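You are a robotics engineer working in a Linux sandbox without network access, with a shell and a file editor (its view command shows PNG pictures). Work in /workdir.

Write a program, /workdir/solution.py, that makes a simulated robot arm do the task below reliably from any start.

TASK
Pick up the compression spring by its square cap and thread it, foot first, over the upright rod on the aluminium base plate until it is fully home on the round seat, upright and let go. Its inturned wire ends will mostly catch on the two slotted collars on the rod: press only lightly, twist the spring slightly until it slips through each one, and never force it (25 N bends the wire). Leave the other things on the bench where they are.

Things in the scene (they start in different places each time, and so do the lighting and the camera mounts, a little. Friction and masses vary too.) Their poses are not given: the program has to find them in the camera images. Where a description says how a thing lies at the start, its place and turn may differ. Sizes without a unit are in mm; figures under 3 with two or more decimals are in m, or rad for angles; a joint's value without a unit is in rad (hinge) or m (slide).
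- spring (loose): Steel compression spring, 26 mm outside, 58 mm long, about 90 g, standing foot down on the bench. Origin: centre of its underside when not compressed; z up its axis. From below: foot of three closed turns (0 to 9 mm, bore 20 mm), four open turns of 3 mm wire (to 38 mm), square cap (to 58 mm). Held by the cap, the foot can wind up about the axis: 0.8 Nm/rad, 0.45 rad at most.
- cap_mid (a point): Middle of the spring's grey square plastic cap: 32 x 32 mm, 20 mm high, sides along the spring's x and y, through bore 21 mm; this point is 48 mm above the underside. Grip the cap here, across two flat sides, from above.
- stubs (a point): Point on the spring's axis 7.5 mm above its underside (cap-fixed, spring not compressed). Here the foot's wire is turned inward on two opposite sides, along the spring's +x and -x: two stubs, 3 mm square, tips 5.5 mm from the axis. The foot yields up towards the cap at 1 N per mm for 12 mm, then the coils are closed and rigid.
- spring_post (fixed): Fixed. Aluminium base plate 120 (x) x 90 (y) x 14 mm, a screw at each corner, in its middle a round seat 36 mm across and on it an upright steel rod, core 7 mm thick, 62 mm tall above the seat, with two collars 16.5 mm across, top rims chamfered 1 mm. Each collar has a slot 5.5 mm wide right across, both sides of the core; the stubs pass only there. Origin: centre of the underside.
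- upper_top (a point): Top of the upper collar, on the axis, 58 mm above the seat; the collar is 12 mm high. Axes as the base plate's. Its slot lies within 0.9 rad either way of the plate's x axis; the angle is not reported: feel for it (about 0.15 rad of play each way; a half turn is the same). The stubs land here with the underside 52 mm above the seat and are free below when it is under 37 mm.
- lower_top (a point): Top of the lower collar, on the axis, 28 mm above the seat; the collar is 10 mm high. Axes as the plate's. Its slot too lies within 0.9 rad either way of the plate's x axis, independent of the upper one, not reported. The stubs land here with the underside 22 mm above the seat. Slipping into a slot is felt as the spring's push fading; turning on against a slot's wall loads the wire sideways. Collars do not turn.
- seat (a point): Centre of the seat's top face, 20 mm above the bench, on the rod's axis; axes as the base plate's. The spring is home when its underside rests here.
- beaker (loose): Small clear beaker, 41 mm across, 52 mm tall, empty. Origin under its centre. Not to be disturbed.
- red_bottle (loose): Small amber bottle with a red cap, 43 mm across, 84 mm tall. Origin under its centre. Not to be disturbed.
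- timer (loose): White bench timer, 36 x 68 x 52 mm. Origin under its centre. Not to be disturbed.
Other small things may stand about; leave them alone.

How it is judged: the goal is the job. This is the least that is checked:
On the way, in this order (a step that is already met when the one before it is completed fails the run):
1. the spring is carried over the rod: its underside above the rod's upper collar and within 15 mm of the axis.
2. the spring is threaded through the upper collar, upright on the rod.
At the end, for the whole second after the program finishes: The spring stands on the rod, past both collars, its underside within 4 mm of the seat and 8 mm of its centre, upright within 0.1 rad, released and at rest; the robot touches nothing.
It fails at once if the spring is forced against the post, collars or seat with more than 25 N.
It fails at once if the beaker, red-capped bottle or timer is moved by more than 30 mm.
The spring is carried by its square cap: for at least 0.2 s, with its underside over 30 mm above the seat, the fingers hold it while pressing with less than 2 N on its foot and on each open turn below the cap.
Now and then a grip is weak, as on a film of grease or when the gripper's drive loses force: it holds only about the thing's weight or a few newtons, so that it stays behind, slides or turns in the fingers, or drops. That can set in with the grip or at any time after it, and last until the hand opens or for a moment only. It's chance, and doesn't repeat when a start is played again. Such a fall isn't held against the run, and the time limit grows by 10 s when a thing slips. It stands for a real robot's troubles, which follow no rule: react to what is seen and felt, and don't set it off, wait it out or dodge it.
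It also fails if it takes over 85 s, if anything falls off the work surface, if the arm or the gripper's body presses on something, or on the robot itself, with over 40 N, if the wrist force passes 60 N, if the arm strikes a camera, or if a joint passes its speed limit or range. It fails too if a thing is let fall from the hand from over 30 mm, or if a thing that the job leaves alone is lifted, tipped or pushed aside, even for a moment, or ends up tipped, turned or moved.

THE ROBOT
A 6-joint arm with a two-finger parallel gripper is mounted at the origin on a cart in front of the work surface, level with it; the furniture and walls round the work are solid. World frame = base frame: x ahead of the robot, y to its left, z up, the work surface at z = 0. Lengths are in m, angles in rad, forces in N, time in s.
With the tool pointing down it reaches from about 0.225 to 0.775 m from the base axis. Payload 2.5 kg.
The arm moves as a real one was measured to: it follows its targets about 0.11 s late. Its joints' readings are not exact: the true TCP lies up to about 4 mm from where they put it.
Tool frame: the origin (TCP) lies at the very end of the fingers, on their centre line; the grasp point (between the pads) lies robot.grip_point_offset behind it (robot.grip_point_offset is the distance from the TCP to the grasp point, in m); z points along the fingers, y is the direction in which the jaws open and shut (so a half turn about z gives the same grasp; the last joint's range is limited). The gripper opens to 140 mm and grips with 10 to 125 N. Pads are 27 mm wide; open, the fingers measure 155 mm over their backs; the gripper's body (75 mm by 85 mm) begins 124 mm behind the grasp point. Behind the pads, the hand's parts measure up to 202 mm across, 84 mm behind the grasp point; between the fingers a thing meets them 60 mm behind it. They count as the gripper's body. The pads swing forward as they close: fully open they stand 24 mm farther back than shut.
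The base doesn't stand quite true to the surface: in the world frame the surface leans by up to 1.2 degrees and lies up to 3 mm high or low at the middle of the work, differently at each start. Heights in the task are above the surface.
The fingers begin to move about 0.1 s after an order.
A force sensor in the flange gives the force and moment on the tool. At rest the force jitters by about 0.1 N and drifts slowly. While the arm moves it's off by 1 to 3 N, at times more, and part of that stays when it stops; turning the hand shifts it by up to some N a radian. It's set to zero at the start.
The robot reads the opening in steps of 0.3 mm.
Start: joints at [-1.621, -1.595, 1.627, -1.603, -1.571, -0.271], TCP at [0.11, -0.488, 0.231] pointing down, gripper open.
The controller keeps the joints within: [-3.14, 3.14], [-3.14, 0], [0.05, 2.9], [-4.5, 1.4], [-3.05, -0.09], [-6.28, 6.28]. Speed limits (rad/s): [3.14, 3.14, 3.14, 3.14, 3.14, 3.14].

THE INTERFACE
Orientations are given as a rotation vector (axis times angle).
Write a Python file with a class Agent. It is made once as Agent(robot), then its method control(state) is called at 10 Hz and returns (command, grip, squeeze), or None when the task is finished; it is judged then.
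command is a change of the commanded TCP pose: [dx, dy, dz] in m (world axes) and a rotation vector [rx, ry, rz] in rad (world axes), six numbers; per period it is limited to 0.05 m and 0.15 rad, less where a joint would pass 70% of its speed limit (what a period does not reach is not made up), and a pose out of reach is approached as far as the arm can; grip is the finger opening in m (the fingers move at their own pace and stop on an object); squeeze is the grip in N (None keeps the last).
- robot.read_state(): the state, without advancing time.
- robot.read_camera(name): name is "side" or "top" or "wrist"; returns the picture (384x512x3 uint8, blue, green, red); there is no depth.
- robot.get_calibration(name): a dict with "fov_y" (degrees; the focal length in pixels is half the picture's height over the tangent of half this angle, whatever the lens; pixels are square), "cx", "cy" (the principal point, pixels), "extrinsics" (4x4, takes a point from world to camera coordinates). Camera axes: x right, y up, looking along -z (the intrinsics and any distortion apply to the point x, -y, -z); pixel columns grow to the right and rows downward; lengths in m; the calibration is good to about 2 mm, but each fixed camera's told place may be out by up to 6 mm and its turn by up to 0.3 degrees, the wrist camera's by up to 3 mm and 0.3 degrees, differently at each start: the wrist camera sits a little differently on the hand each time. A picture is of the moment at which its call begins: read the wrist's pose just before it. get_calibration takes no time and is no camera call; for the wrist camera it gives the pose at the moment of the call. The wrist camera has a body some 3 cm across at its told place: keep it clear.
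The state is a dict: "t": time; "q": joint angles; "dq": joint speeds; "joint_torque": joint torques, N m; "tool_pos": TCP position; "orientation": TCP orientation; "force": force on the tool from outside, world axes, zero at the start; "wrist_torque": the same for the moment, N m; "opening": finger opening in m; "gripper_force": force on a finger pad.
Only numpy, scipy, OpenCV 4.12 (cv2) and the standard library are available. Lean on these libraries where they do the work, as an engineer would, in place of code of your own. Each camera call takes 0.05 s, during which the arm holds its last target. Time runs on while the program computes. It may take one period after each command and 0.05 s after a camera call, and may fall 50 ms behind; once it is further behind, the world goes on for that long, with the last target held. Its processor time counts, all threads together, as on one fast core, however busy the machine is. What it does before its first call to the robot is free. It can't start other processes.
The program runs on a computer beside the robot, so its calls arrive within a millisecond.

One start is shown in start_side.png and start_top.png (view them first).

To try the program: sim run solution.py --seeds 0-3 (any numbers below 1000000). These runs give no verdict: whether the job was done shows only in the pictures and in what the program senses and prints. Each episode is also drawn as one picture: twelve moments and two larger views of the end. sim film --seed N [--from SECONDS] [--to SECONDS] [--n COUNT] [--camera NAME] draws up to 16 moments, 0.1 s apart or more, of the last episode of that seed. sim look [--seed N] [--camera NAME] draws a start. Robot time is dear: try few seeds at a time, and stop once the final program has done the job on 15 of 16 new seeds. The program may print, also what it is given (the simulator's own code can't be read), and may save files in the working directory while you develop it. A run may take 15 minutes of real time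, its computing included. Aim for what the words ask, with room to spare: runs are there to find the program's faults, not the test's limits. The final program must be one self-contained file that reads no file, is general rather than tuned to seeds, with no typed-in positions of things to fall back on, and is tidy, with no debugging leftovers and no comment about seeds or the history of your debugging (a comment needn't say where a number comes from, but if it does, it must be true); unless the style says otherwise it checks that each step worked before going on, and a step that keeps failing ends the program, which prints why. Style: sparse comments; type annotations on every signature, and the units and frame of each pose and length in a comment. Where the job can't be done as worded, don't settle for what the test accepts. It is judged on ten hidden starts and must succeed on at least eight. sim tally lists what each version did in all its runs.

View /workdir/start_side.png

View /workdir/start_top.png

```bash
cd /workdir; ls -la; sim --help; sim run --help; sim look --help; sim film --help; nproc; python3 -V
```

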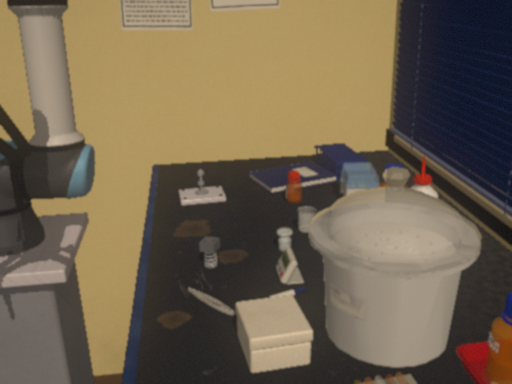

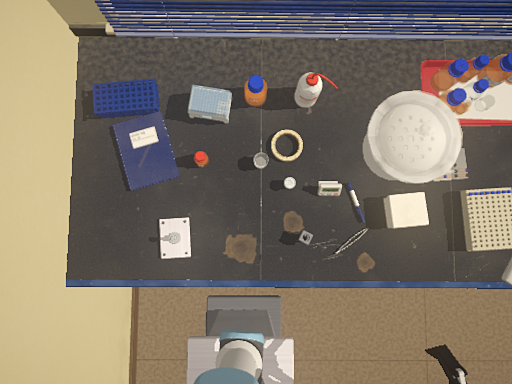

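```text
total 524
drwxr-xr-x  3 agent agent   4096 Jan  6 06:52 .
drwxr-xr-x 23 root  root    4096 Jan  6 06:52 ..
drwxr-xr-x  2 agent agent   4096 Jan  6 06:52 pics
-rw-r--r--  1 agent agent 257248 Jan  1  1970 start_side.png
-rw-r--r--  1 agent agent 265002 Jan  1  1970 start_top.png
usage: sim [-h] {run,look,film,tally} ...

positional arguments:
  {run,look,film,tally}

options:
  -h, --help            show this help message and exit
usage: sim run [-h] [--seeds SEEDS] [--film] program

positional arguments:
  program

options:
  -h, --help     show this help message and exit
  --seeds SEEDS
  --film
usage: sim look [-h] [--seed SEED] [--camera CAMERA]

options:
  -h, --help       show this help message and exit
  --seed SEED
  --camera CAMERA
usage: sim film [-h] [--seed SEED] [--from START] [--to STOP] [--n N]
                [--camera CAMERA]

options:
  -h, --help       show this help message and exit
  --seed SEED
  --from START
  --to STOP
  --n N
  --camera CAMERA
4
Python 3.13.15
```

```bash
cd /workdir; for s in 1 2 3 4 5 6 7 8; do sim look --seed $s --camera top; done; sim look --seed 1 --camera wrist; sim look --seed 1; ls pics; python3 -c "import cv2,scipy,numpy;print(cv2.__version__,scipy.__version__,numpy.__version__)"
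```

```text
picture: /workdir/pics/look_1.png
picture: /workdir/pics/look_2.png
picture: /workdir/pics/look_3.png
picture: /workdir/pics/look_4.png
picture: /workdir/pics/look_5.png
picture: /workdir/pics/look_6.png
picture: /workdir/pics/look_7.png
picture: /workdir/pics/look_8.png
picture: /workdir/pics/look_9.png
picture: /workdir/pics/look_10.png
look_1.png
look_10.png
look_2.png
look_3.png
look_4.png
look_5.png
look_6.png
look_7.png
look_8.png
look_9.png
4.12.0 1.16.1 2.3.5
```

```bash
cd /workdir; python3 -c "
import cv2,numpy as np
I=[cv2.imread(f'pics/look_{i}.png') for i in range(1,11)]
print([i.shape for i in I])
I=[cv2.resize(i,(512,384)) for i in I]
cv2.imwrite('m.png',np.vstack([np.hstack(I[0:3]),np.hstack(I[3:6]),np.hstack(I[6:9])]))"
```

View /workdir/m.png

```text
[(384, 512, 3), (384, 512, 3), (384, 512, 3), (384, 512, 3), (384, 512, 3), (384, 512, 3), (384, 512, 3), (384, 512, 3), (384, 512, 3), (384, 512, 3)]
```

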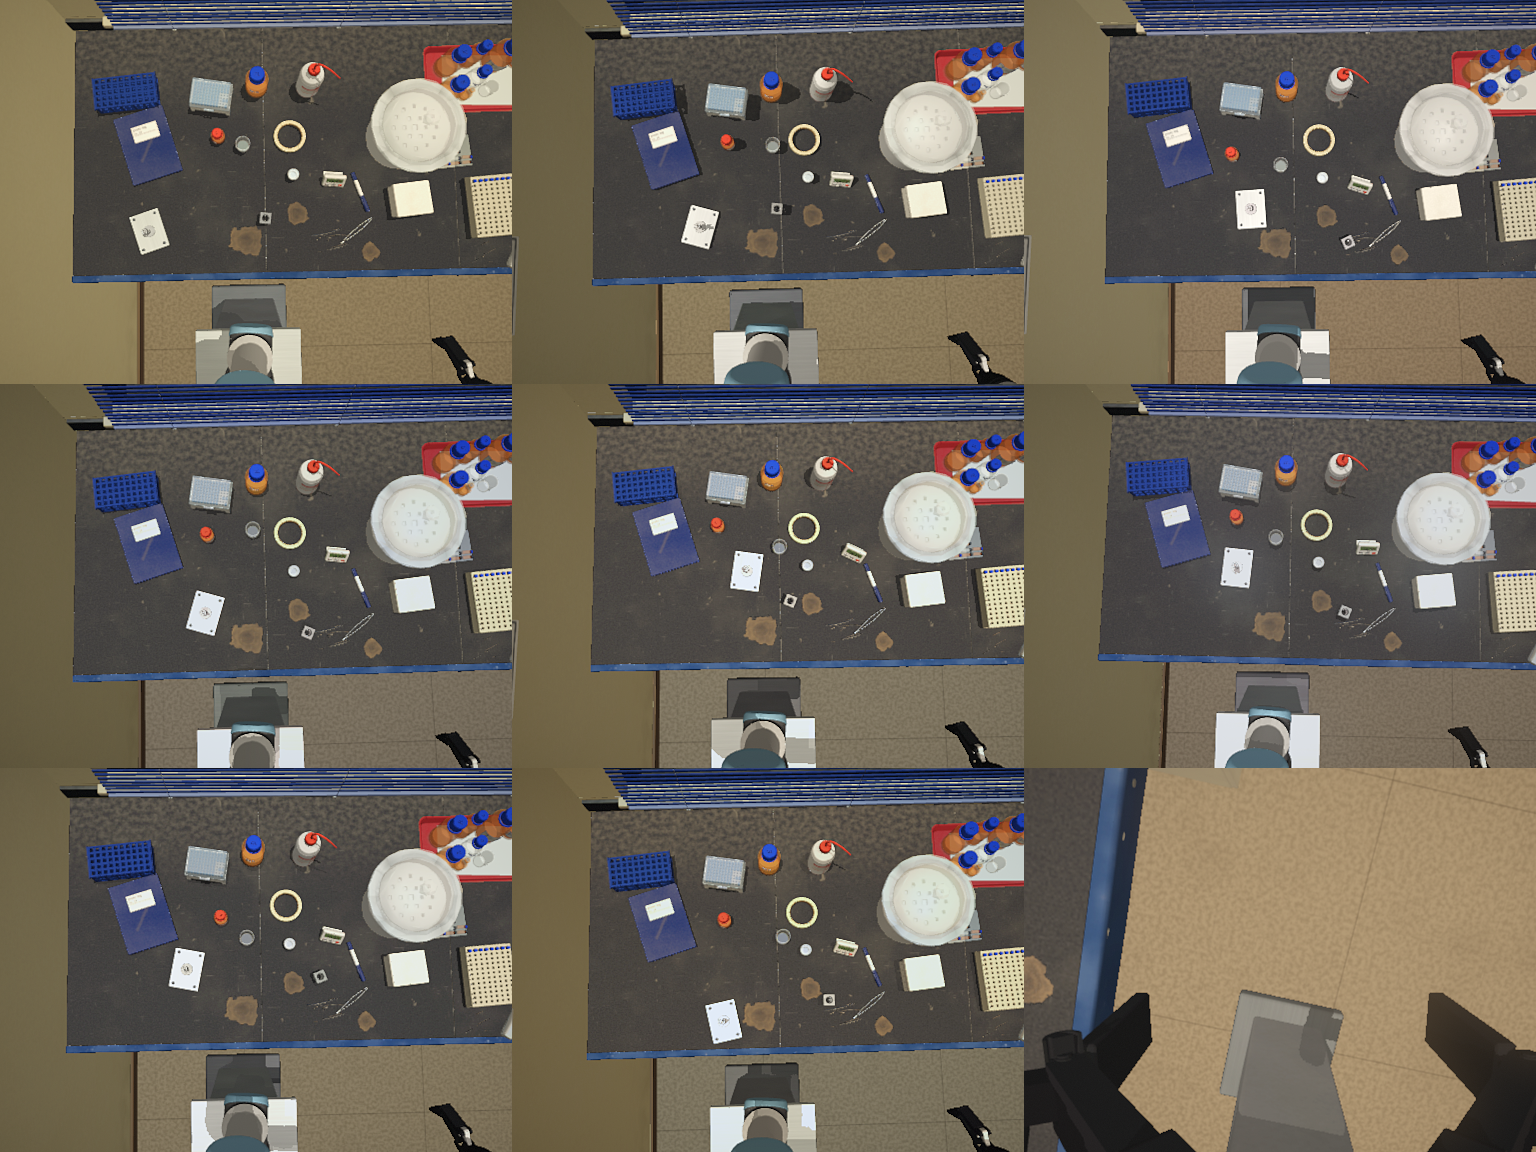

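```bash
cd /workdir; mkdir -p d; cat > probe0.py <<'E'
import numpy as np, cv2, pickle, time, os
class Agent:
    def __init__(s, robot):
        s.r=robot
    def control(s, st):
        r=s.r
        np.set_printoptions(precision=4,suppress=True)
        D={'st':st}
        for n in ('top','side','wrist'):
            D[n]=(r.get_calibration(n), r.read_camera(n))
        k=len([f for f in os.listdir('/workdir/d') if f.startswith('start')])
        if k==0:
            print(st, r.grip_point_offset, [a for a in dir(r) if a[0]!='_'])
            for n in ('top','side','wrist'): print(n,D[n][0])
        pickle.dump(D,open(f'/workdir/d/start{k}.pkl','wb'))
        return None
E
sim run probe0.py --seeds 0; ls d
```

```text
seed 0: ran (1.45 s)
  peaks (forces smoothed over 0.04 s; joint_speed as a share of its limit): {'wrist_N': 0.04, 'joint_speed': 0.0}
  printed:
    {'t': 0.0, 'q': array([-1.6213, -1.5945,  1.6272, -1.6035, -1.5708, -0.2713]), 'dq': array([ 0.0005, -0.0002, -0.0005, -0.0004,  0.0004,  0.0002]), 'joint_torque': array([ -0.1473, -21.867 , -23.7518,  -2.6789,   0.0006,   0.0026]), 'tool_pos': array([ 0.1095, -0.4879,  0.2312]), 'orientation': array([ 2.4527, -1.9632, -0.    ]), 'force': array([0., 0., 0.]), 'wrist_torque': array([-0.    , -0.0007,  0.0004]), 'gripper_force': 0.0, 'opening': 0.140007} 0.0188 ['IKError', 'get_calibration', 'grip_point_offset', 'read_camera', 'read_state']
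    top {'fov_y': 46.61409626185065, 'cx': 253.20819889949726, 'cy': 187.7588196029015, 'extrinsics': array([[ 0.0027, -1.    , -0.0093, -0.0017],
           [ 0.9952,  0.0017,  0.0981, -0.6094],
           [-0.0981, -0.0095,  0.9951, -1.3334],
           [ 0.    ,  0.    ,  0.    ,  1.    ]])}
    side {'fov_y': 37.90217016883404, 'cx': 260.4149137108437, 'cy': 195.7196784276955, 'extrinsics': array([[ 0.9866, -0.1612, -0.0241, -0.5812],
           [ 0.0803,  0.3521,  0.9325, -0.1129],
           [-0.1419, -0.922 ,  0.3603, -1.2785],
           [ 0.    ,  0.    ,  0.    ,  1.    ]])}
    wrist {'fov_y': 49.79372264341384, 'cx': 249.12028191979473, 'cy': 194.0039508721567, 'extrinsics': array([[-0.9757, -0.2193,  0.0005,  0.0092],
           [ 0.2142, -0.9533, -0.2128, -0.4617],
           [ 0.0471, -0.2075,  0.9771, -0.5657],
           [ 0.    ,  0.    ,  0.    ,  1.    ]])}
1 run
start0.pkl
```

```bash
cd /workdir; python3 -c "
import pickle,numpy as np,cv2
from scipy.spatial.transform import Rotation as R
np.set_printoptions(precision=4,suppress=True)
D=pickle.load(open('d/start0.pkl','rb'));s=D['st']
T=np.eye(4);T[:3,:3]=R.from_rotvec(s['orientation']).as_matrix();T[:3,3]=s['tool_pos']
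print(T)
print(np.linalg.inv(T)@np.linalg.inv(D['wrist'][0]['extrinsics']))
for n in ('top','side'):print(np.linalg.inv(D[n][0]['extrinsics']))
c,im=D['top'];f=192/np.tan(np.radians(c['fov_y']/2));print(f)
W=np.linalg.inv(c['extrinsics'])
def bp(u,v,z):
  d=W[:3,:3]@np.array([(u-c['cx'])/f,-(v-c['cy'])/f,-1]);return W[:3,3]+d*(z-W[2,3])/d[2]
for p in [(174,237,.014),(305,237,.058),(70,286,0),(500,286,0),(415,137,.15),(130,240,0),(240,180,0),(330,245,0)]:print(p,bp(*p))
cv2.imwrite('m.png',cv2.resize(im[120:300,130:400],None,fx=5,fy=5,interpolation=cv2.INTER_CUBIC))
"
```

View /workdir/m.png

```text
[[ 0.219  -0.9757 -0.      0.1095]
 [-0.9757 -0.219  -0.     -0.4879]
 [ 0.      0.     -1.      0.2312]
 [ 0.      0.      0.      1.    ]]
[[ 0.0003  0.9771  0.2128  0.0715]
 [ 1.     -0.0002 -0.0005 -0.0096]
 [-0.0005  0.2128 -0.9771 -0.2233]
 [ 0.      0.      0.      1.    ]]
[[ 0.0027  0.9952 -0.0981  0.4756]
 [-1.      0.0017 -0.0095 -0.0134]
 [-0.0093  0.0981  0.9951  1.3866]
 [ 0.      0.      0.      1.    ]]
[[ 0.9866  0.0803 -0.1419  0.4011]
 [-0.1612  0.3521 -0.922  -1.2327]
 [-0.0241  0.9325  0.3603  0.5519]
 [ 0.      0.      0.      1.    ]]
445.6680960432549
(174, 237, 0.014) [0.4588 0.2423 0.014 ]
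(305, 237, 0.058) [ 0.4604 -0.1544  0.058 ]
(70, 286, 0) [0.3081 0.5619 0.    ]
(500, 286, 0) [ 0.3131 -0.7523  0.    ]
(415, 137, 0.15) [ 0.7417 -0.4559  0.15  ]
(130, 240, 0) [0.449  0.3813 0.    ]
(240, 180, 0) [0.6367 0.0414 0.    ]
(330, 245, 0) [ 0.4354 -0.2373  0.    ]
```

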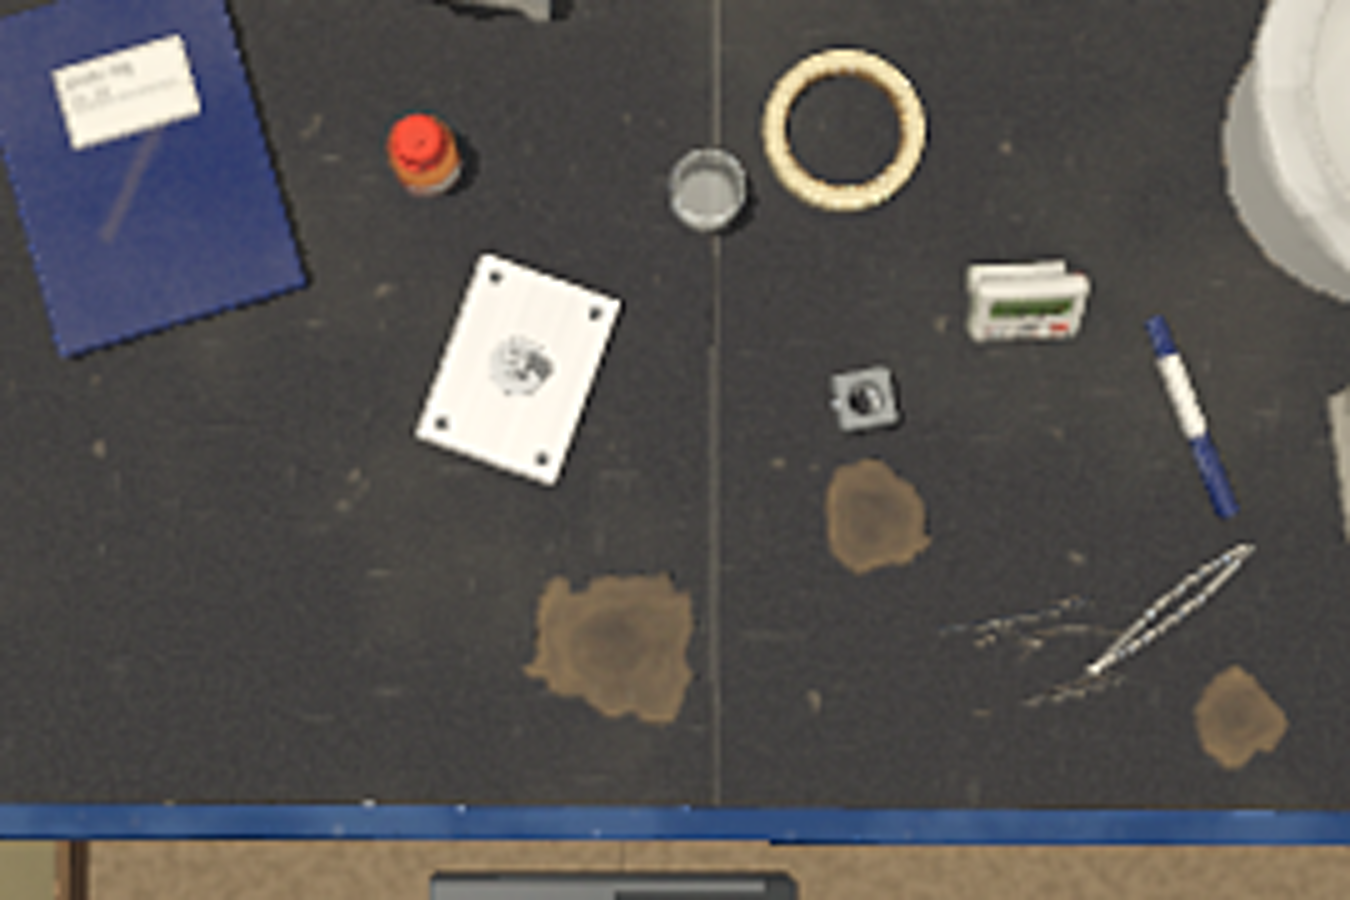

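```bash
cd /workdir; cat > probe1.py <<'E'
import numpy as np, cv2, pickle
from scipy.spatial.transform import Rotation as R
def down(yaw): return R.from_euler('z',yaw)*R.from_euler('x',np.pi)
class Agent:
    def __init__(s, robot):
        s.r=robot; s.g=s.run(); s.grip=0.14; s.sq=40; s.V=[]; s.L=[]
    def control(s, st):
        s.st=st
        if not s.L: s.p=st['tool_pos'].copy(); s.R=R.from_rotvec(st['orientation'])
        s.L.append((st,s.p.copy(),s.R.as_rotvec()))
        try: p,r=next(s.g)
        except StopIteration:
            pickle.dump((s.V,s.L),open('/workdir/d/p1.pkl','wb')); return None
        c=np.r_[p-s.p,(r*s.R.inv()).as_rotvec()]; s.p,s.R=p,r
        return c,s.grip,s.sq
    def move(s,p,yaw,v=0.3,w=1.2,wait=4):
        p=np.array(p,float);p0,r0=s.p,s.R; rv=(down(yaw)*r0.inv()).as_rotvec()
        n=int(max(np.linalg.norm(p-p0)/v,np.linalg.norm(rv)/w)*15)+3
        for i in range(1,n+1):
            u=i/n;u=u*u*(3-2*u); yield p0+(p-p0)*u,R.from_rotvec(rv*u)*r0
        for i in range(wait): yield s.p,s.R
    def snap(s,tag):
        st=s.r.read_state();c=s.r.get_calibration('wrist');s.V.append((tag,st,c,s.r.read_camera('wrist')))
    def run(s):
        c=s.r.get_calibration('top');f=192/np.tan(np.radians(c['fov_y']/2));W=np.linalg.inv(c['extrinsics'])
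        def bp(u,v,z):
            d=W[:3,:3]@np.array([(u-c['cx'])/f,-(v-c['cy'])/f,-1]);return W[:3,3]+d*(z-W[2,3])/d[2]
        P=bp(130+518/5,120+370/5,.014);S=bp(130+866/5,120+399/5,.058);print(P,S)
        for yaw,z in ((-1.57,.2),(-1.57,.1),(0,.1),(1.57,.1),(1.57,.2),(0,.2)):
            yield from s.move([P[0],P[1],z],yaw); s.snap('plate')
        s.grip=0.07
        for yaw,z in ((0,.15),(0,.08),(-1.57,.08)):
            yield from s.move([S[0],S[1],z],yaw); s.snap('spring')
        yield from s.move([S[0],S[1]+0.05,.08],-1.57); s.snap('spring')
        yield from s.move([S[0]-0.05,S[1],.08],0); s.snap('spring')
        yield from s.move([S[0]-0.07,S[1],.08],0); s.snap('spring')
E
sim run probe1.py --seeds 0; python3 -c "
import pickle,cv2,numpy as np
V,L=pickle.load(open('d/p1.pkl','rb'))
I=[v[3] for v in V]
cv2.imwrite('m.png',np.vstack([np.hstack(I[i:i+3]) for i in (0,3,6,9)]))"
```

View /workdir/m.png

```text
seed 0: ran (25.9 s)
  peaks (forces smoothed over 0.04 s; joint_speed as a share of its limit): {'wrist_N': 1.05, 'joint_speed': 0.36}
  printed:
    [0.5914371 0.0603528 0.014    ] [ 0.57074432 -0.14996173  0.058     ]
seed 0 drawn, picture: /workdir/pics/film_2_0.png
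1 run
```

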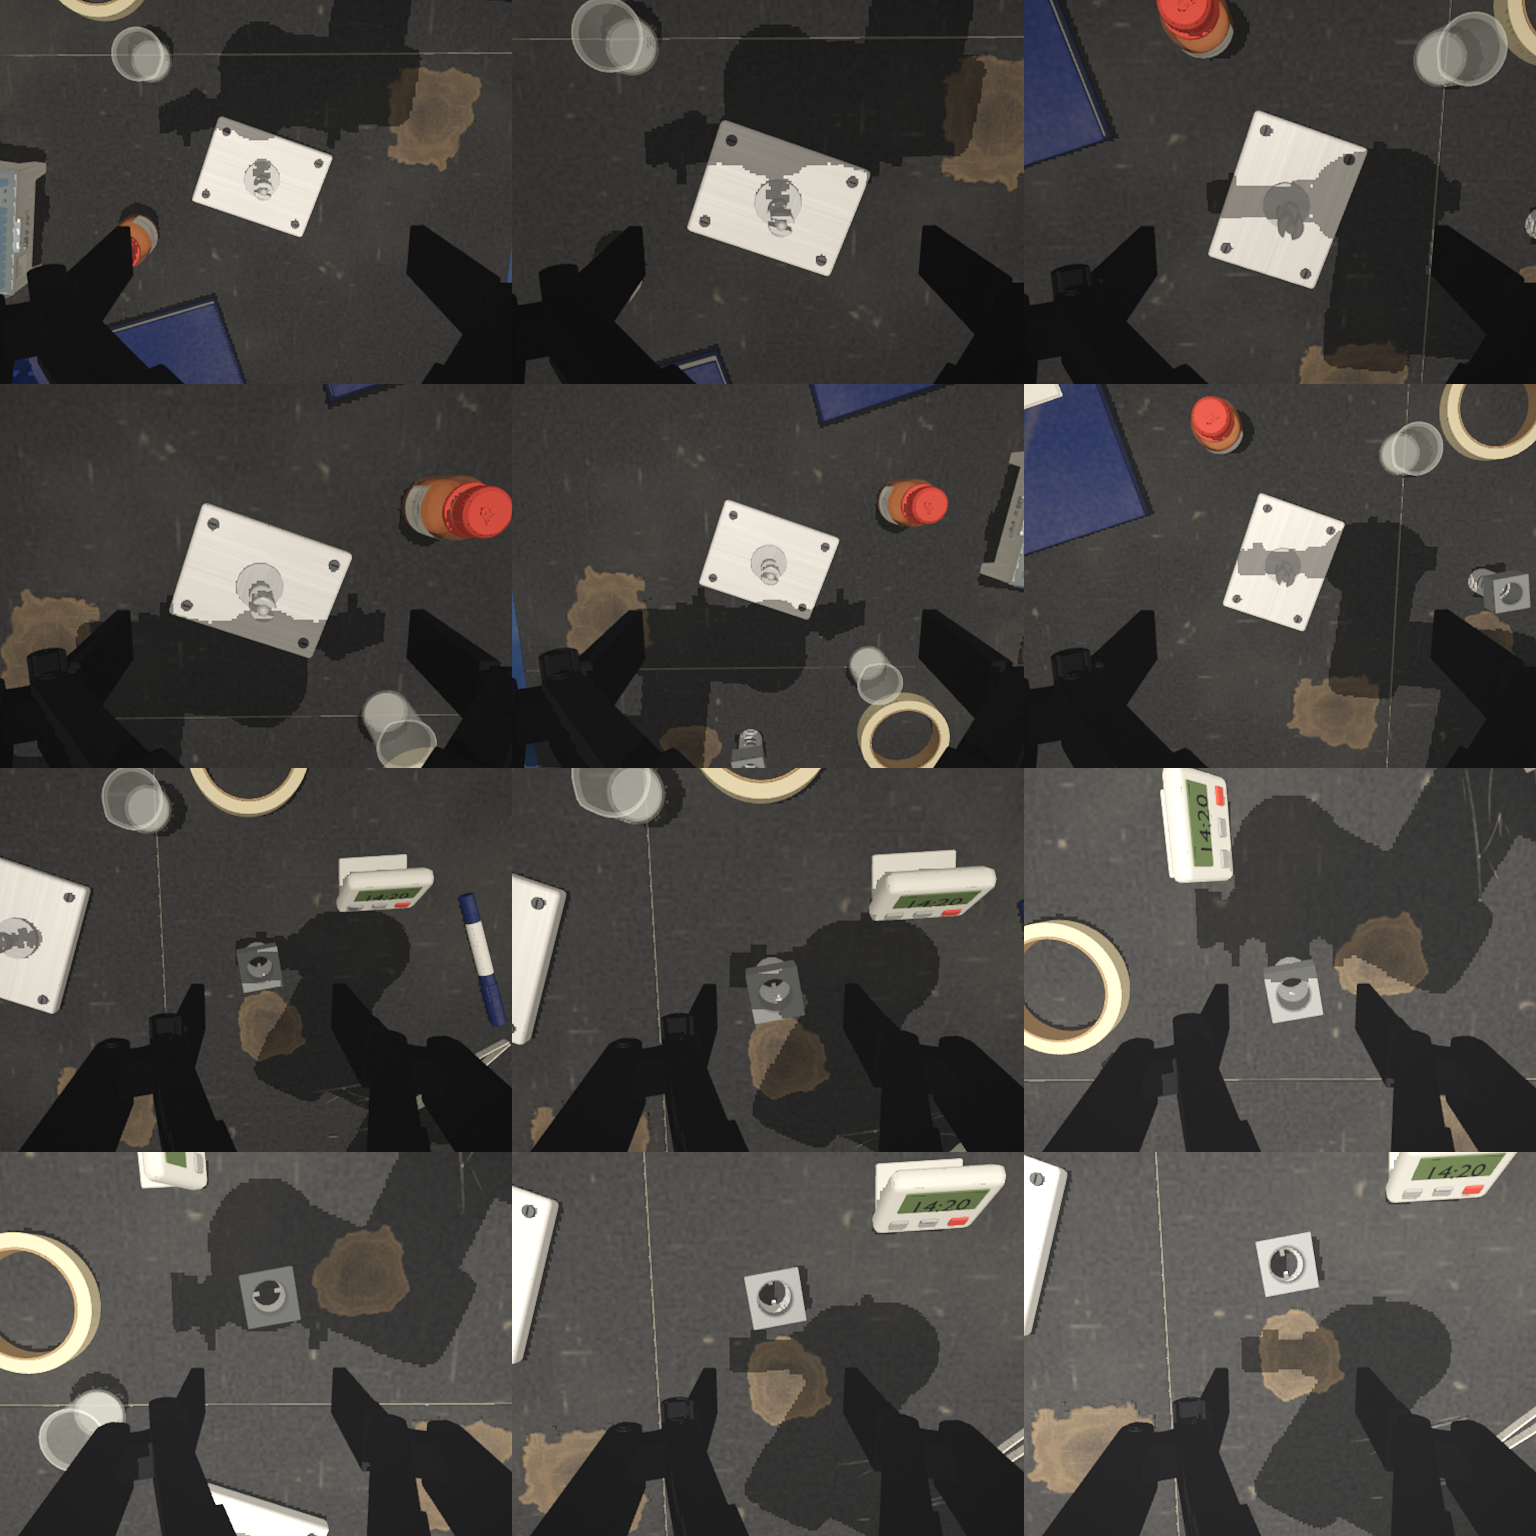

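```bash
cd /workdir; python3 -c "
import pickle,cv2,numpy as np
from scipy.spatial.transform import Rotation as R
np.set_printoptions(precision=4,suppress=True,linewidth=200)
V,L=pickle.load(open('d/p1.pkl','rb'))
def cr(i,u,v,h=45): return cv2.resize(V[i][3][v-h:v+h,u-h:u+h],(500,500),interpolation=cv2.INTER_CUBIC)
cv2.imwrite('m.png',np.vstack([np.hstack([cr(7,263,222),cr(8,268,222),cr(9,270,145)]),np.hstack([cr(10,263,146),cr(11,263,112),cr(3,260,200)]),np.hstack([cr(3,205,140),cr(3,335,180),cr(3,300,250)])]))
for st,p,r in L[::3]:
  print('%.1f'%st['t'],(st['tool_pos']-p)*1000,(R.from_rotvec(st['orientation'])*R.from_rotvec(r).inv()).as_rotvec(),st['force'],st['wrist_torque'],'%.2f'%st['q'][5])
"
```

View /workdir/m.png

```text
0.0 [0. 0. 0.] [ 0. -0.  0.] [0. 0. 0.] [-0.     -0.0007  0.0004] -0.27
0.3 [-4.0876 -4.613   0.1707] [0.0002 0.     0.0017] [-1.288  -1.0909  0.1477] [-0.0707  0.0607 -0.0012] -0.26
0.6 [-8.6917 -9.9703  0.5442] [0.0001 0.     0.0038] [-0.9474 -0.6504 -0.4401] [-0.0323  0.0341 -0.0016] -0.22
0.9 [-12.36   -14.3024   0.8319] [0.0001 0.     0.0055] [-0.7568 -0.5331 -0.6115] [-0.0145  0.0266  0.0029] -0.13
1.2 [-15.1263 -17.6533   1.0361] [-0.      0.      0.0069] [ 0.9388  0.9268 -0.8203] [-0.0129  0.0143  0.013 ] -0.00
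1.5 [-17.0347 -20.0266   1.1707] [-0.0001 -0.      0.0078] [ 0.1353  1.1916 -0.3008] [0.0112 0.0086 0.0039] 0.17
1.8 [-18.1312 -21.3671   1.2348] [-0.0001 -0.      0.0084] [-0.5059 -0.062  -0.5622] [-0.0274  0.0123 -0.0041] 0.38
2.1 [-18.401  -21.7069   1.2754] [-0.0001 -0.0001  0.0086] [-0.3054 -0.2286  0.3928] [-0.0175  0.0102  0.0026] 0.62
2.4 [-17.8157 -20.9641   1.2753] [-0.     -0.0001  0.0084] [ 0.318  -0.0179 -1.1593] [0.0027 0.0137 0.0027] 0.85
2.7 [-16.3242 -19.1464   1.1985] [ 0.     -0.      0.0077] [ 0.2407  0.554  -1.4491] [-0.008  -0.0033 -0.0056] 1.05
3.0 [-13.9366 -16.2613   1.0235] [0.     0.     0.0066] [ 0.099  -1.9001 -0.0126] [ 0.0024 -0.0228 -0.0001] 1.21
3.3 [-10.6773 -12.3375   0.7443] [0.0001 0.0001 0.0051] [ 0.5934 -0.4895 -0.9348] [ 0.0121 -0.007  -0.0056] 1.33
3.6 [-6.4793 -7.4374  0.4164] [0.     0.0001 0.0032] [ 0.1371 -0.2842 -1.4485] [-0.0009 -0.0116 -0.008 ] 1.40
3.9 [-1.4034 -1.5584  0.0527] [0.     0.     0.0008] [ 0.9482 -0.7402 -0.67  ] [ 0.0027 -0.0389 -0.0064] 1.44
4.2 [-0.0044  0.0025 -0.0129] [-0.  0.  0.] [0.2485 0.1928 0.093 ] [-0.0055  0.0051 -0.0081] 1.44
4.5 [ 0.2496 -0.0296 10.0289] [-0.0001 -0.0009  0.    ] [1.3471 0.5696 0.8741] [-0.0094 -0.0206 -0.0064] 1.44
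4.8 [ 0.2428 -0.0246 18.5276] [-0.     -0.0002  0.    ] [ 1.0849 -1.3167 -0.4618] [-0.0212 -0.0183 -0.0125] 1.44
5.2 [-0.2013  0.0133  5.7775] [ 0.0001  0.0009 -0.    ] [-0.7521 -0.7495 -1.5253] [-0.0224  0.0122 -0.006 ] 1.44
5.5 [-0.0141 -0.0033 -0.0035] [ 0.      0.0001 -0.    ] [ 0.7643 -0.1375  0.1831] [-0.0127 -0.0085 -0.0077] 1.44
5.8 [ 0.005   0.0013 -0.0002] [-0.     -0.     -0.0229] [ 0.7919  0.0065 -0.1172] [-0.005  -0.0014 -0.0007] 1.43
6.1 [ 0.005   0.0013 -0.0002] [-0.     -0.     -0.0668] [ 0.3051  1.1892 -0.0789] [0.0249 0.0137 0.0076] 1.30
6.4 [ 0.005   0.0013 -0.0002] [-0.     -0.     -0.0952] [-1.2747 -0.0235 -0.2547] [-0.0139  0.046  -0.006 ] 1.07
6.7 [ 0.005   0.0013 -0.0002] [-0.     -0.     -0.1075] [-1.3497  0.4217  0.3868] [0.0114 0.084  0.0244] 0.77
7.0 [ 0.005   0.0013 -0.0002] [-0.     -0.     -0.1036] [-4.5338 -0.3232 -0.1269] [-0.0381  0.1689  0.0231] 0.45
7.3 [ 0.005   0.0013 -0.0002] [-0.     -0.     -0.0837] [-5.2293 -2.3477 -0.4122] [-0.0961  0.1892  0.0216] 0.16
7.6 [ 0.005   0.0013 -0.0002] [-0.     -0.     -0.0476] [-5.468  -2.1819 -0.404 ] [-0.0868  0.2011  0.042 ] -0.04
7.9 [ 0.005   0.0013 -0.0002] [-0.     -0.     -0.0031] [-5.8044 -2.3805  0.0536] [-0.0942  0.1968  0.0466] -0.12
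8.2 [ 0.005   0.0013 -0.0002] [-0. -0. -0.] [-5.4555 -2.7895 -0.0196] [-0.0909  0.1998  0.0366] -0.13
8.6 [ 0.005   0.0013 -0.0002] [-0.    -0.    -0.039] [-6.1272 -2.8947 -0.1308] [-0.093   0.213   0.0416] -0.17
8.8 [ 0.005   0.0013 -0.0002] [-0.     -0.     -0.0781] [-7.01   -3.5075 -0.3852] [-0.1377  0.2371  0.0634] -0.33
9.2 [ 0.0055  0.0054 -0.0002] [ 0.     -0.     -0.1011] [-6.0326 -5.1289  0.37  ] [-0.1778  0.2328  0.0678] -0.60
9.4 [ 0.005   0.0013 -0.0002] [-0.    -0.    -0.108] [-6.3101 -6.9992  0.4673] [-0.2491  0.2375  0.0851] -0.91
9.8 [ 0.0015  0.0059 -0.0014] [ 0.      0.     -0.0988] [-5.5496 -9.2767 -0.0461] [-0.3206  0.1914  0.0905] -1.22
10.1 [ 0.005   0.0013 -0.0002] [-0.     -0.     -0.0734] [-4.7782 -8.2341 -0.2539] [-0.3084  0.1686  0.1001] -1.49
10.3 [ 0.005   0.0013 -0.0002] [-0.     -0.     -0.0319] [ -3.6372 -10.562   -0.0226] [-0.3494  0.1533  0.1067] -1.65
10.7 [ 0.0055  0.0054 -0.0002] [ 0.     -0.     -0.0006] [-3.2381 -9.5231  0.3204] [-0.3426  0.1326  0.089 ] -1.70
11.0 [-0.1192  0.01   -3.5212] [ 0.0001  0.0004 -0.    ] [-2.8759 -9.6491 -1.1209] [-0.3406  0.1044  0.0912] -1.70
11.3 [  0.0218  -0.0008 -18.0872] [0.0001 0.0006 0.    ] [ -4.1689 -10.5485  -0.3417] [-0.3356  0.128   0.0983] -1.70
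11.6 [  0.2787  -0.0263 -12.4195] [-0.0001 -0.0006  0.    ] [-4.1332 -9.9906  0.5749] [-0.3486  0.1377  0.1115] -1.70
11.9 [ 0.0702 -0.007  -0.0784] [-0.     -0.0003  0.    ] [ -2.5844 -10.0774  -0.977 ] [-0.3573  0.1037  0.101 ] -1.70
12.2 [ 0.0011  0.0059 -0.0024] [0.     0.     0.0073] [-2.734  -9.6265 -0.7942] [-0.3548  0.1106  0.0983] -1.69
12.6 [ 0.0047  0.0013 -0.0012] [-0.     -0.      0.0538] [-3.4622 -9.1694  0.0767] [-0.3427  0.1281  0.1052] -1.61
12.8 [0.0056 0.0054 0.0035] [ 0.     -0.      0.0875] [-5.1401 -9.2302 -0.1608] [-0.3185  0.1673  0.0936] -1.41
13.2 [ 0.0006  0.0018 -0.0024] [-0.      0.      0.1052] [-4.7885 -8.3235 -0.8068] [-0.287   0.1913  0.0896] -1.12
13.4 [ 0.0006  0.0018 -0.0024] [-0.      0.      0.1067] [-7.0773 -5.355   0.516 ] [-0.2344  0.2548  0.0808] -0.81
13.8 [ 0.0006  0.0018 -0.0024] [-0.      0.      0.0921] [-6.264  -4.547  -0.4071] [-0.1926  0.2171  0.0559] -0.50
14.1 [ 0.0006  0.0018 -0.0024] [-0.      0.      0.0614] [-6.8039 -2.8368 -0.541 ] [-0.1206  0.228   0.0519] -0.27
14.3 [ 0.0047  0.0013 -0.0012] [-0.     -0.      0.0145] [-6.1327 -3.1491 -0.5476] [-0.1173  0.2316  0.0415] -0.14
14.7 [ 0.0047  0.0013 -0.0012] [-0.     -0.      0.0001] [-6.2475 -3.4555 -0.6087] [-0.1404  0.2227  0.039 ] -0.13
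15.0 [0.879  8.582  2.0567] [ 0.0001 -0.0002  0.0004] [-6.6011 -2.2628 -0.8794] [0.0082 0.2126 0.0457] -0.13
15.3 [ 2.3203 21.4782  5.1407] [ 0.     -0.0002  0.0004] [-6.4404 -2.6926 -0.5369] [-0.0633  0.2086  0.0488] -0.21
15.6 [ 2.6445 24.0227  5.7364] [-0. -0.  0.] [-5.3727 -3.5249  0.2342] [-0.1048  0.2266  0.0533] -0.33
15.9 [ 1.7042 16.126   3.7998] [ 0.      0.0002 -0.0003] [-5.676  -2.7642 -0.7672] [-0.1498  0.2185  0.0483] -0.44
16.2 [0.0344 0.8878 0.1352] [ 0.      0.0003 -0.0004] [-6.0275 -3.5934 -0.768 ] [-0.1738  0.2223  0.0491] -0.48
16.5 [ 0.0057 -0.0045  0.0009] [-0. -0. -0.] [-6.342  -2.5637 -0.1182] [-0.0901  0.2215  0.0442] -0.49
16.9 [ 0.3043 -0.1467 16.1724] [-0.0004 -0.0008  0.    ] [-5.9502 -2.9491  1.4859] [-0.0868  0.2219  0.0439] -0.49
17.1 [-0.173   0.0821  6.8652] [ 0.0004  0.0007 -0.    ] [-6.8909 -2.6045 -0.6241] [-0.0971  0.2385  0.0578] -0.49
17.4 [-0.0175  0.0078 -0.0045] [ 0.      0.0001 -0.    ] [-6.2734 -3.4726 -0.0688] [-0.1359  0.2151  0.0472] -0.49
17.8 [ 0.0036  0.0091 -0.0009] [0.     0.     0.0229] [-6.2888 -2.6004  0.1971] [-0.101   0.2265  0.0457] -0.47
18.1 [ 0.0035 -0.0033  0.0003] [-0.     -0.      0.0668] [-6.1625 -2.5844  0.2404] [-0.0821  0.21    0.0464] -0.35
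18.4 [ 0.0035 -0.0033  0.0003] [-0.     -0.      0.0952] [-4.7255 -1.2265  0.2428] [-0.0563  0.1828  0.0197] -0.11
18.7 [0.0053 0.0035 0.0003] [-0.     -0.      0.1075] [-3.3437 -0.824  -0.446 ] [-0.0291  0.1449  0.0231] 0.19
19.0 [ 0.0035 -0.0033  0.0003] [-0.     -0.      0.1036] [-2.7346 -1.0092 -0.1916] [-0.0009  0.0962 -0.0015] 0.51
19.3 [ 0.0035 -0.0033  0.0003] [-0.     -0.      0.0837] [-1.906   0.2228 -0.2201] [-0.0028  0.0577 -0.0004] 0.79
19.6 [ 0.0035 -0.0033  0.0003] [-0.     -0.      0.0475] [ 1.1823  0.8054 -0.1233] [ 0.0136 -0.0234  0.0107] 1.00
19.9 [ 0.0035 -0.0033  0.0003] [-0.     -0.      0.0031] [ 0.2925 -0.0733  0.0834] [-0.0056 -0.0103 -0.001 ] 1.08
20.2 [0.0072 0.0072 0.0003] [ 0. -0.  0.] [ 1.0089 -0.1581  0.435 ] [-0.0049 -0.0098 -0.0095] 1.08
20.6 [  0.0343 -14.3173  -0.0548] [-0.      0.0001 -0.0004] [ 1.0068 -1.3021 -0.5888] [-0.0765 -0.0235 -0.0087] 1.11
20.9 [ 0.0409 -1.2325  0.0474] [ 0.0001 -0.0001  0.0005] [ 0.6576 -0.3356  0.5107] [ 0.0666 -0.0126 -0.0005] 1.16
21.1 [0.006  0.0069 0.0018] [-0. -0.  0.] [ 0.6272 -0.2989 -0.4847] [-0.0209 -0.0044 -0.007 ] 1.16
21.5 [ 1.262   1.2671 -0.0097] [ 0.     0.    -0.039] [ 0.7685  0.3607 -0.9104] [ 0.0127 -0.0234  0.0121] 1.12
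21.8 [ 2.5046  2.5035 -0.008 ] [ 0.     0.    -0.078] [0.3795 0.864  0.102 ] [ 0.0237 -0.0027  0.0145] 0.94
22.1 [ 3.1987  3.2378 -0.0341] [ 0.      0.0001 -0.1011] [-1.5263 -0.2653  0.6812] [0.0092 0.0655 0.0037] 0.66
22.4 [3.4501 3.4281 0.0033] [-0.    -0.    -0.108] [-3.6217  0.9397 -0.217 ] [0.0059 0.1174 0.0193] 0.32
22.7 [3.1794 3.1128 0.0339] [-0.     -0.0001 -0.0988] [-4.1433 -0.3322 -0.155 ] [-0.0384  0.1504  0.0298] -0.02
23.0 [2.3354 2.3217 0.005 ] [-0.     -0.     -0.0734] [-6.4138 -2.4782  0.3317] [-0.0978  0.2025  0.0349] -0.30
23.3 [1.0025 0.9918 0.003 ] [-0.     0.    -0.032] [-5.8061 -2.1685  0.1817] [-0.0828  0.2107  0.0472] -0.49
23.6 [0.0158 0.0039 0.0016] [-0.     -0.     -0.0006] [-5.7326 -2.5351 -0.0968] [-0.1073  0.218   0.0482] -0.53
23.9 [ 4.0953  0.0031 -0.0468] [0. 0. 0.] [-4.8399 -2.8004 -0.6269] [-0.0973  0.1517  0.0512] -0.53
24.2 [1.2454 0.0045 0.0329] [-0.      0.     -0.0001] [-5.4707 -2.7818  0.1756] [-0.1025  0.2747  0.0371] -0.55
24.6 [ 0.0094 -0.0021  0.0095] [-0. -0. -0.] [-5.3042 -3.5761 -0.2266] [-0.1298  0.1999  0.0383] -0.55
```

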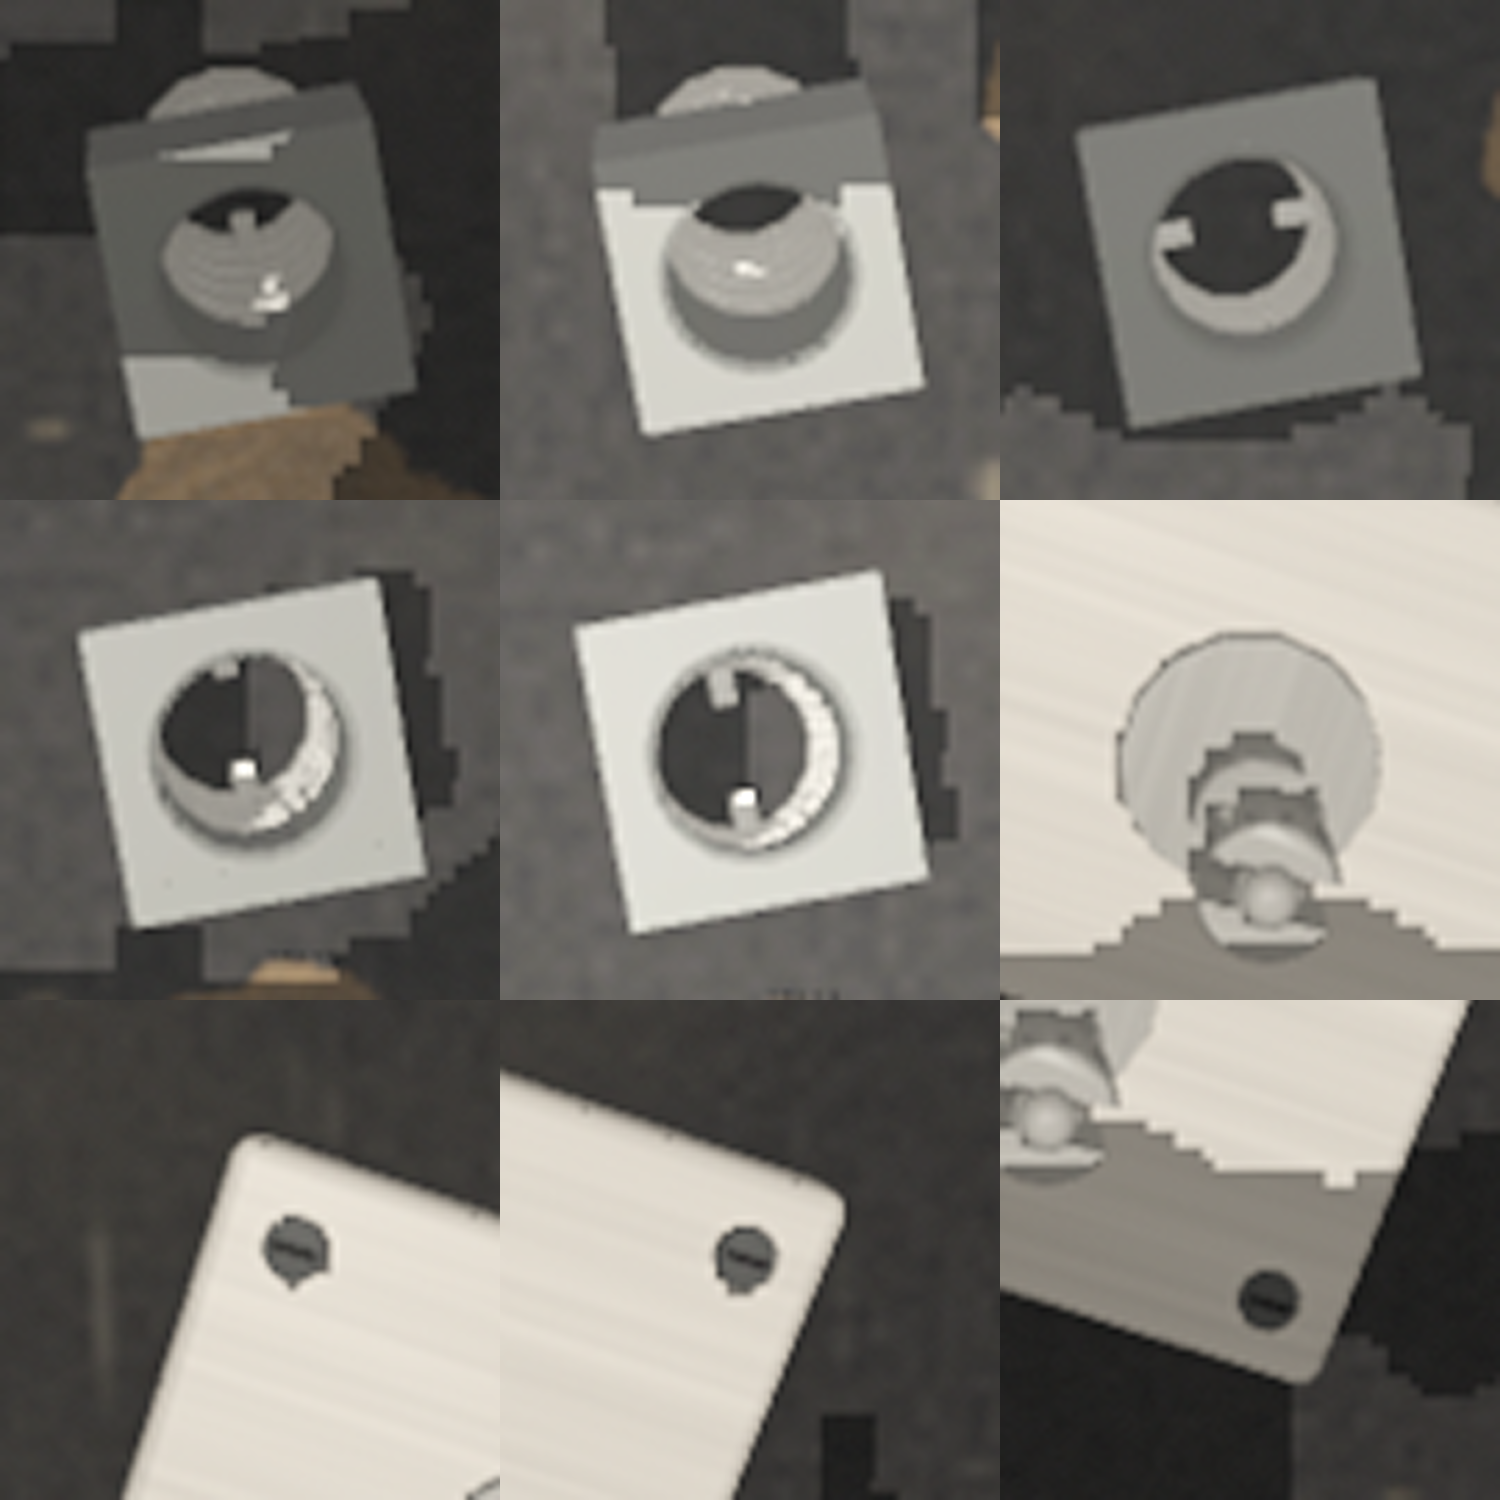

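```bash
cd /workdir; cat > ba.py <<'E'
import pickle,cv2,numpy as np,time
from scipy.spatial.transform import Rotation as R
from scipy.optimize import least_squares
from scipy.ndimage import map_coordinates,gaussian_filter1d
np.set_printoptions(precision=4,suppress=True,linewidth=200)
V,L=pickle.load(open('d/p1.pkl','rb'))
def T(x):
    M=np.eye(4);M[:3,:3]=R.from_rotvec(x[3:6]).as_matrix();M[:3,3]=x[:3];return M
def proj(c,E,P,k=0,fs=0):
    q=P@E[:3,:3].T+E[:3,3];x=q[:,0]/-q[:,2];y=q[:,1]/q[:,2];d=1+k*(x*x+y*y)
    f=192/np.tan(np.radians(c['fov_y']/2))*(1+fs)
    return np.c_[c['cx']+f*x*d,c['cy']+f*y*d]
def outline(eye):
    P=[];N=[]
    for n,h,l in (((1,0),.06,.045),((-1,0),.06,.045),((0,1),.045,.06),((0,-1),.045,.06)):
        n=np.array(n);t=np.array([-n[1],n[0]])
        z=.0125 if eye[:2]@n<h else .0015
        for s in np.linspace(-l+.005,l-.005,40):P.append([*(n*h+t*s),z]);N.append([*n,0])
    return np.array(P),np.array(N)
def edges(g,uv,n,w):
    s=np.arange(-w,w+.01,.25);xy=uv[:,None]+s[None,:,None]*n[:,None]
    pr=map_coordinates(g,[xy[...,1],xy[...,0]],order=1)
    d=-gaussian_filter1d(pr,2.5,axis=1,order=1,mode='nearest');i=np.clip(d.argmax(1),1,len(s)-2);r=np.arange(len(uv))
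    a,b,c=d[r,i-1],d[r,i],d[r,i+1];o=np.clip(.5*(a-c)/(a-2*b+c-1e-9),-1,1)
    return uv+(s[i]+o*.25)[:,None]*n
V=V[:6]
for free in ([],[12],[12,13],[12,14,15],[12,13,14,15,16,17]):
  x=np.zeros(18);x[:6]=[.5914,.0604,0,0,0,-.33]
  for w in (12,6,3,3):
    O=[]
    for tag,st,c,im in V:
        E=np.linalg.inv(T(x[6:12]))@c['extrinsics']@T(x[:6]);P,N=outline(np.linalg.inv(E)[:3,3])
        uv=proj(c,E,P,x[12],x[13]);n=proj(c,E,P+np.c_[-N[:,1],N[:,0],N[:,2]]*.001,x[12],x[13])-uv;n=np.c_[-n[:,1],n[:,0]];n/=np.linalg.norm(n,axis=1)[:,None]
        n*=np.sign(np.sum(n*(proj(c,E,P+N*.001,x[12],x[13])-uv),1))[:,None]
        O.append((c,P,N,n,edges(im.mean(2),uv,n,w)))
    idx=list(range(12))+free
    def res(y):
        z=x.copy();z[idx]=y
        return np.concatenate([np.sum((proj(c,np.linalg.inv(T(z[6:12]))@c['extrinsics']@T(z[:6]),P+N*z[14]+np.array([0,0,1])*z[15]*(P[:,2:]<.005),z[12],z[13])+z[16:18]-e)*n,1) for c,P,N,n,e in O]+[z[6:9]/.003*.3,z[9:12]/.005*.3])
    s=least_squares(res,x[idx],loss='soft_l1',f_scale=.3,x_scale='jac');x[idx]=s.x
  print(free,x[:3]*1e3,x[3:6],x[6:9]*1e3,x[9:12],x[12:],'rms',np.sqrt(np.mean(s.fun**2)))
  print(np.median(s.fun[:-6].reshape(6,4,40),2).round(2).tolist())
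E
python3 ba.py
```

```text
[] [588.9426  60.8694  -0.5394] [ 0.0105  0.0056 -0.3334] [-1.769   0.8666  0.1674] [ 0.0013 -0.0037 -0.0009] [0. 0. 0. 0. 0. 0.] rms 0.20265461843285368
[[0.14, -0.19, 0.06, -0.04], [-0.07, 0.04, -0.01, -0.05], [-0.07, 0.07, -0.09, -0.0], [-0.11, 0.14, 0.28, 0.12], [0.11, -0.16, 0.08, 0.11], [0.01, -0.11, -0.12, -0.05]]
[12] [588.9431  60.8683  -0.6308] [ 0.0105  0.0055 -0.3334] [-1.7576  0.8702  0.1679] [ 0.0013 -0.0037 -0.0009] [0.0074 0.     0.     0.     0.     0.    ] rms 0.20292844520486936
[[0.13, -0.19, 0.06, -0.04], [-0.07, 0.04, -0.02, -0.05], [-0.07, 0.07, -0.09, -0.0], [-0.1, 0.14, 0.27, 0.12], [0.11, -0.16, 0.08, 0.11], [0.01, -0.12, -0.12, -0.05]]
[12, 13] [588.9437  60.8672  -1.3354] [ 0.0106  0.0054 -0.3334] [-1.765   0.9831  0.1895] [ 0.0014 -0.0037 -0.0009] [0.0139 0.0018 0.     0.     0.     0.    ] rms 0.20245518218290218
[[0.15, -0.18, 0.07, -0.02], [-0.08, 0.03, -0.03, -0.06], [-0.08, 0.06, -0.1, -0.01], [-0.12, 0.13, 0.26, 0.11], [0.13, -0.14, 0.09, 0.13], [0.03, -0.1, -0.11, -0.04]]
[12, 14, 15] [588.9232  60.9065  -0.6632] [ 0.0132  0.0059 -0.3335] [-1.9135  0.8454  0.1623] [ 0.0012 -0.004  -0.001 ] [-0.0205  0.      0.0001  0.004   0.      0.    ] rms 0.19337402459343417
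[[0.17, -0.11, 0.07, -0.06], [-0.07, 0.09, -0.05, -0.14], [-0.01, -0.01, -0.04, 0.04], [-0.11, 0.18, 0.1, 0.03], [0.13, -0.1, -0.01, 0.07], [0.06, -0.1, -0.05, 0.01]]
[12, 13, 14, 15, 16, 17] [588.9127  60.8914  -0.3484] [ 0.0145  0.0074 -0.333 ] [-1.965   0.8525  0.1722] [ 0.0016  0.0003 -0.0002] [-0.032  -0.0002  0.      0.0024 -1.7058 -0.1832] rms 0.22723285670044946
[[0.12, -0.05, 0.02, -0.02], [0.03, 0.09, -0.09, -0.1], [-0.07, 0.0, -0.02, 0.06], [-0.02, 0.08, 0.1, -0.05], [0.09, -0.04, -0.0, 0.06], [-0.02, -0.11, -0.02, 0.0]]
```

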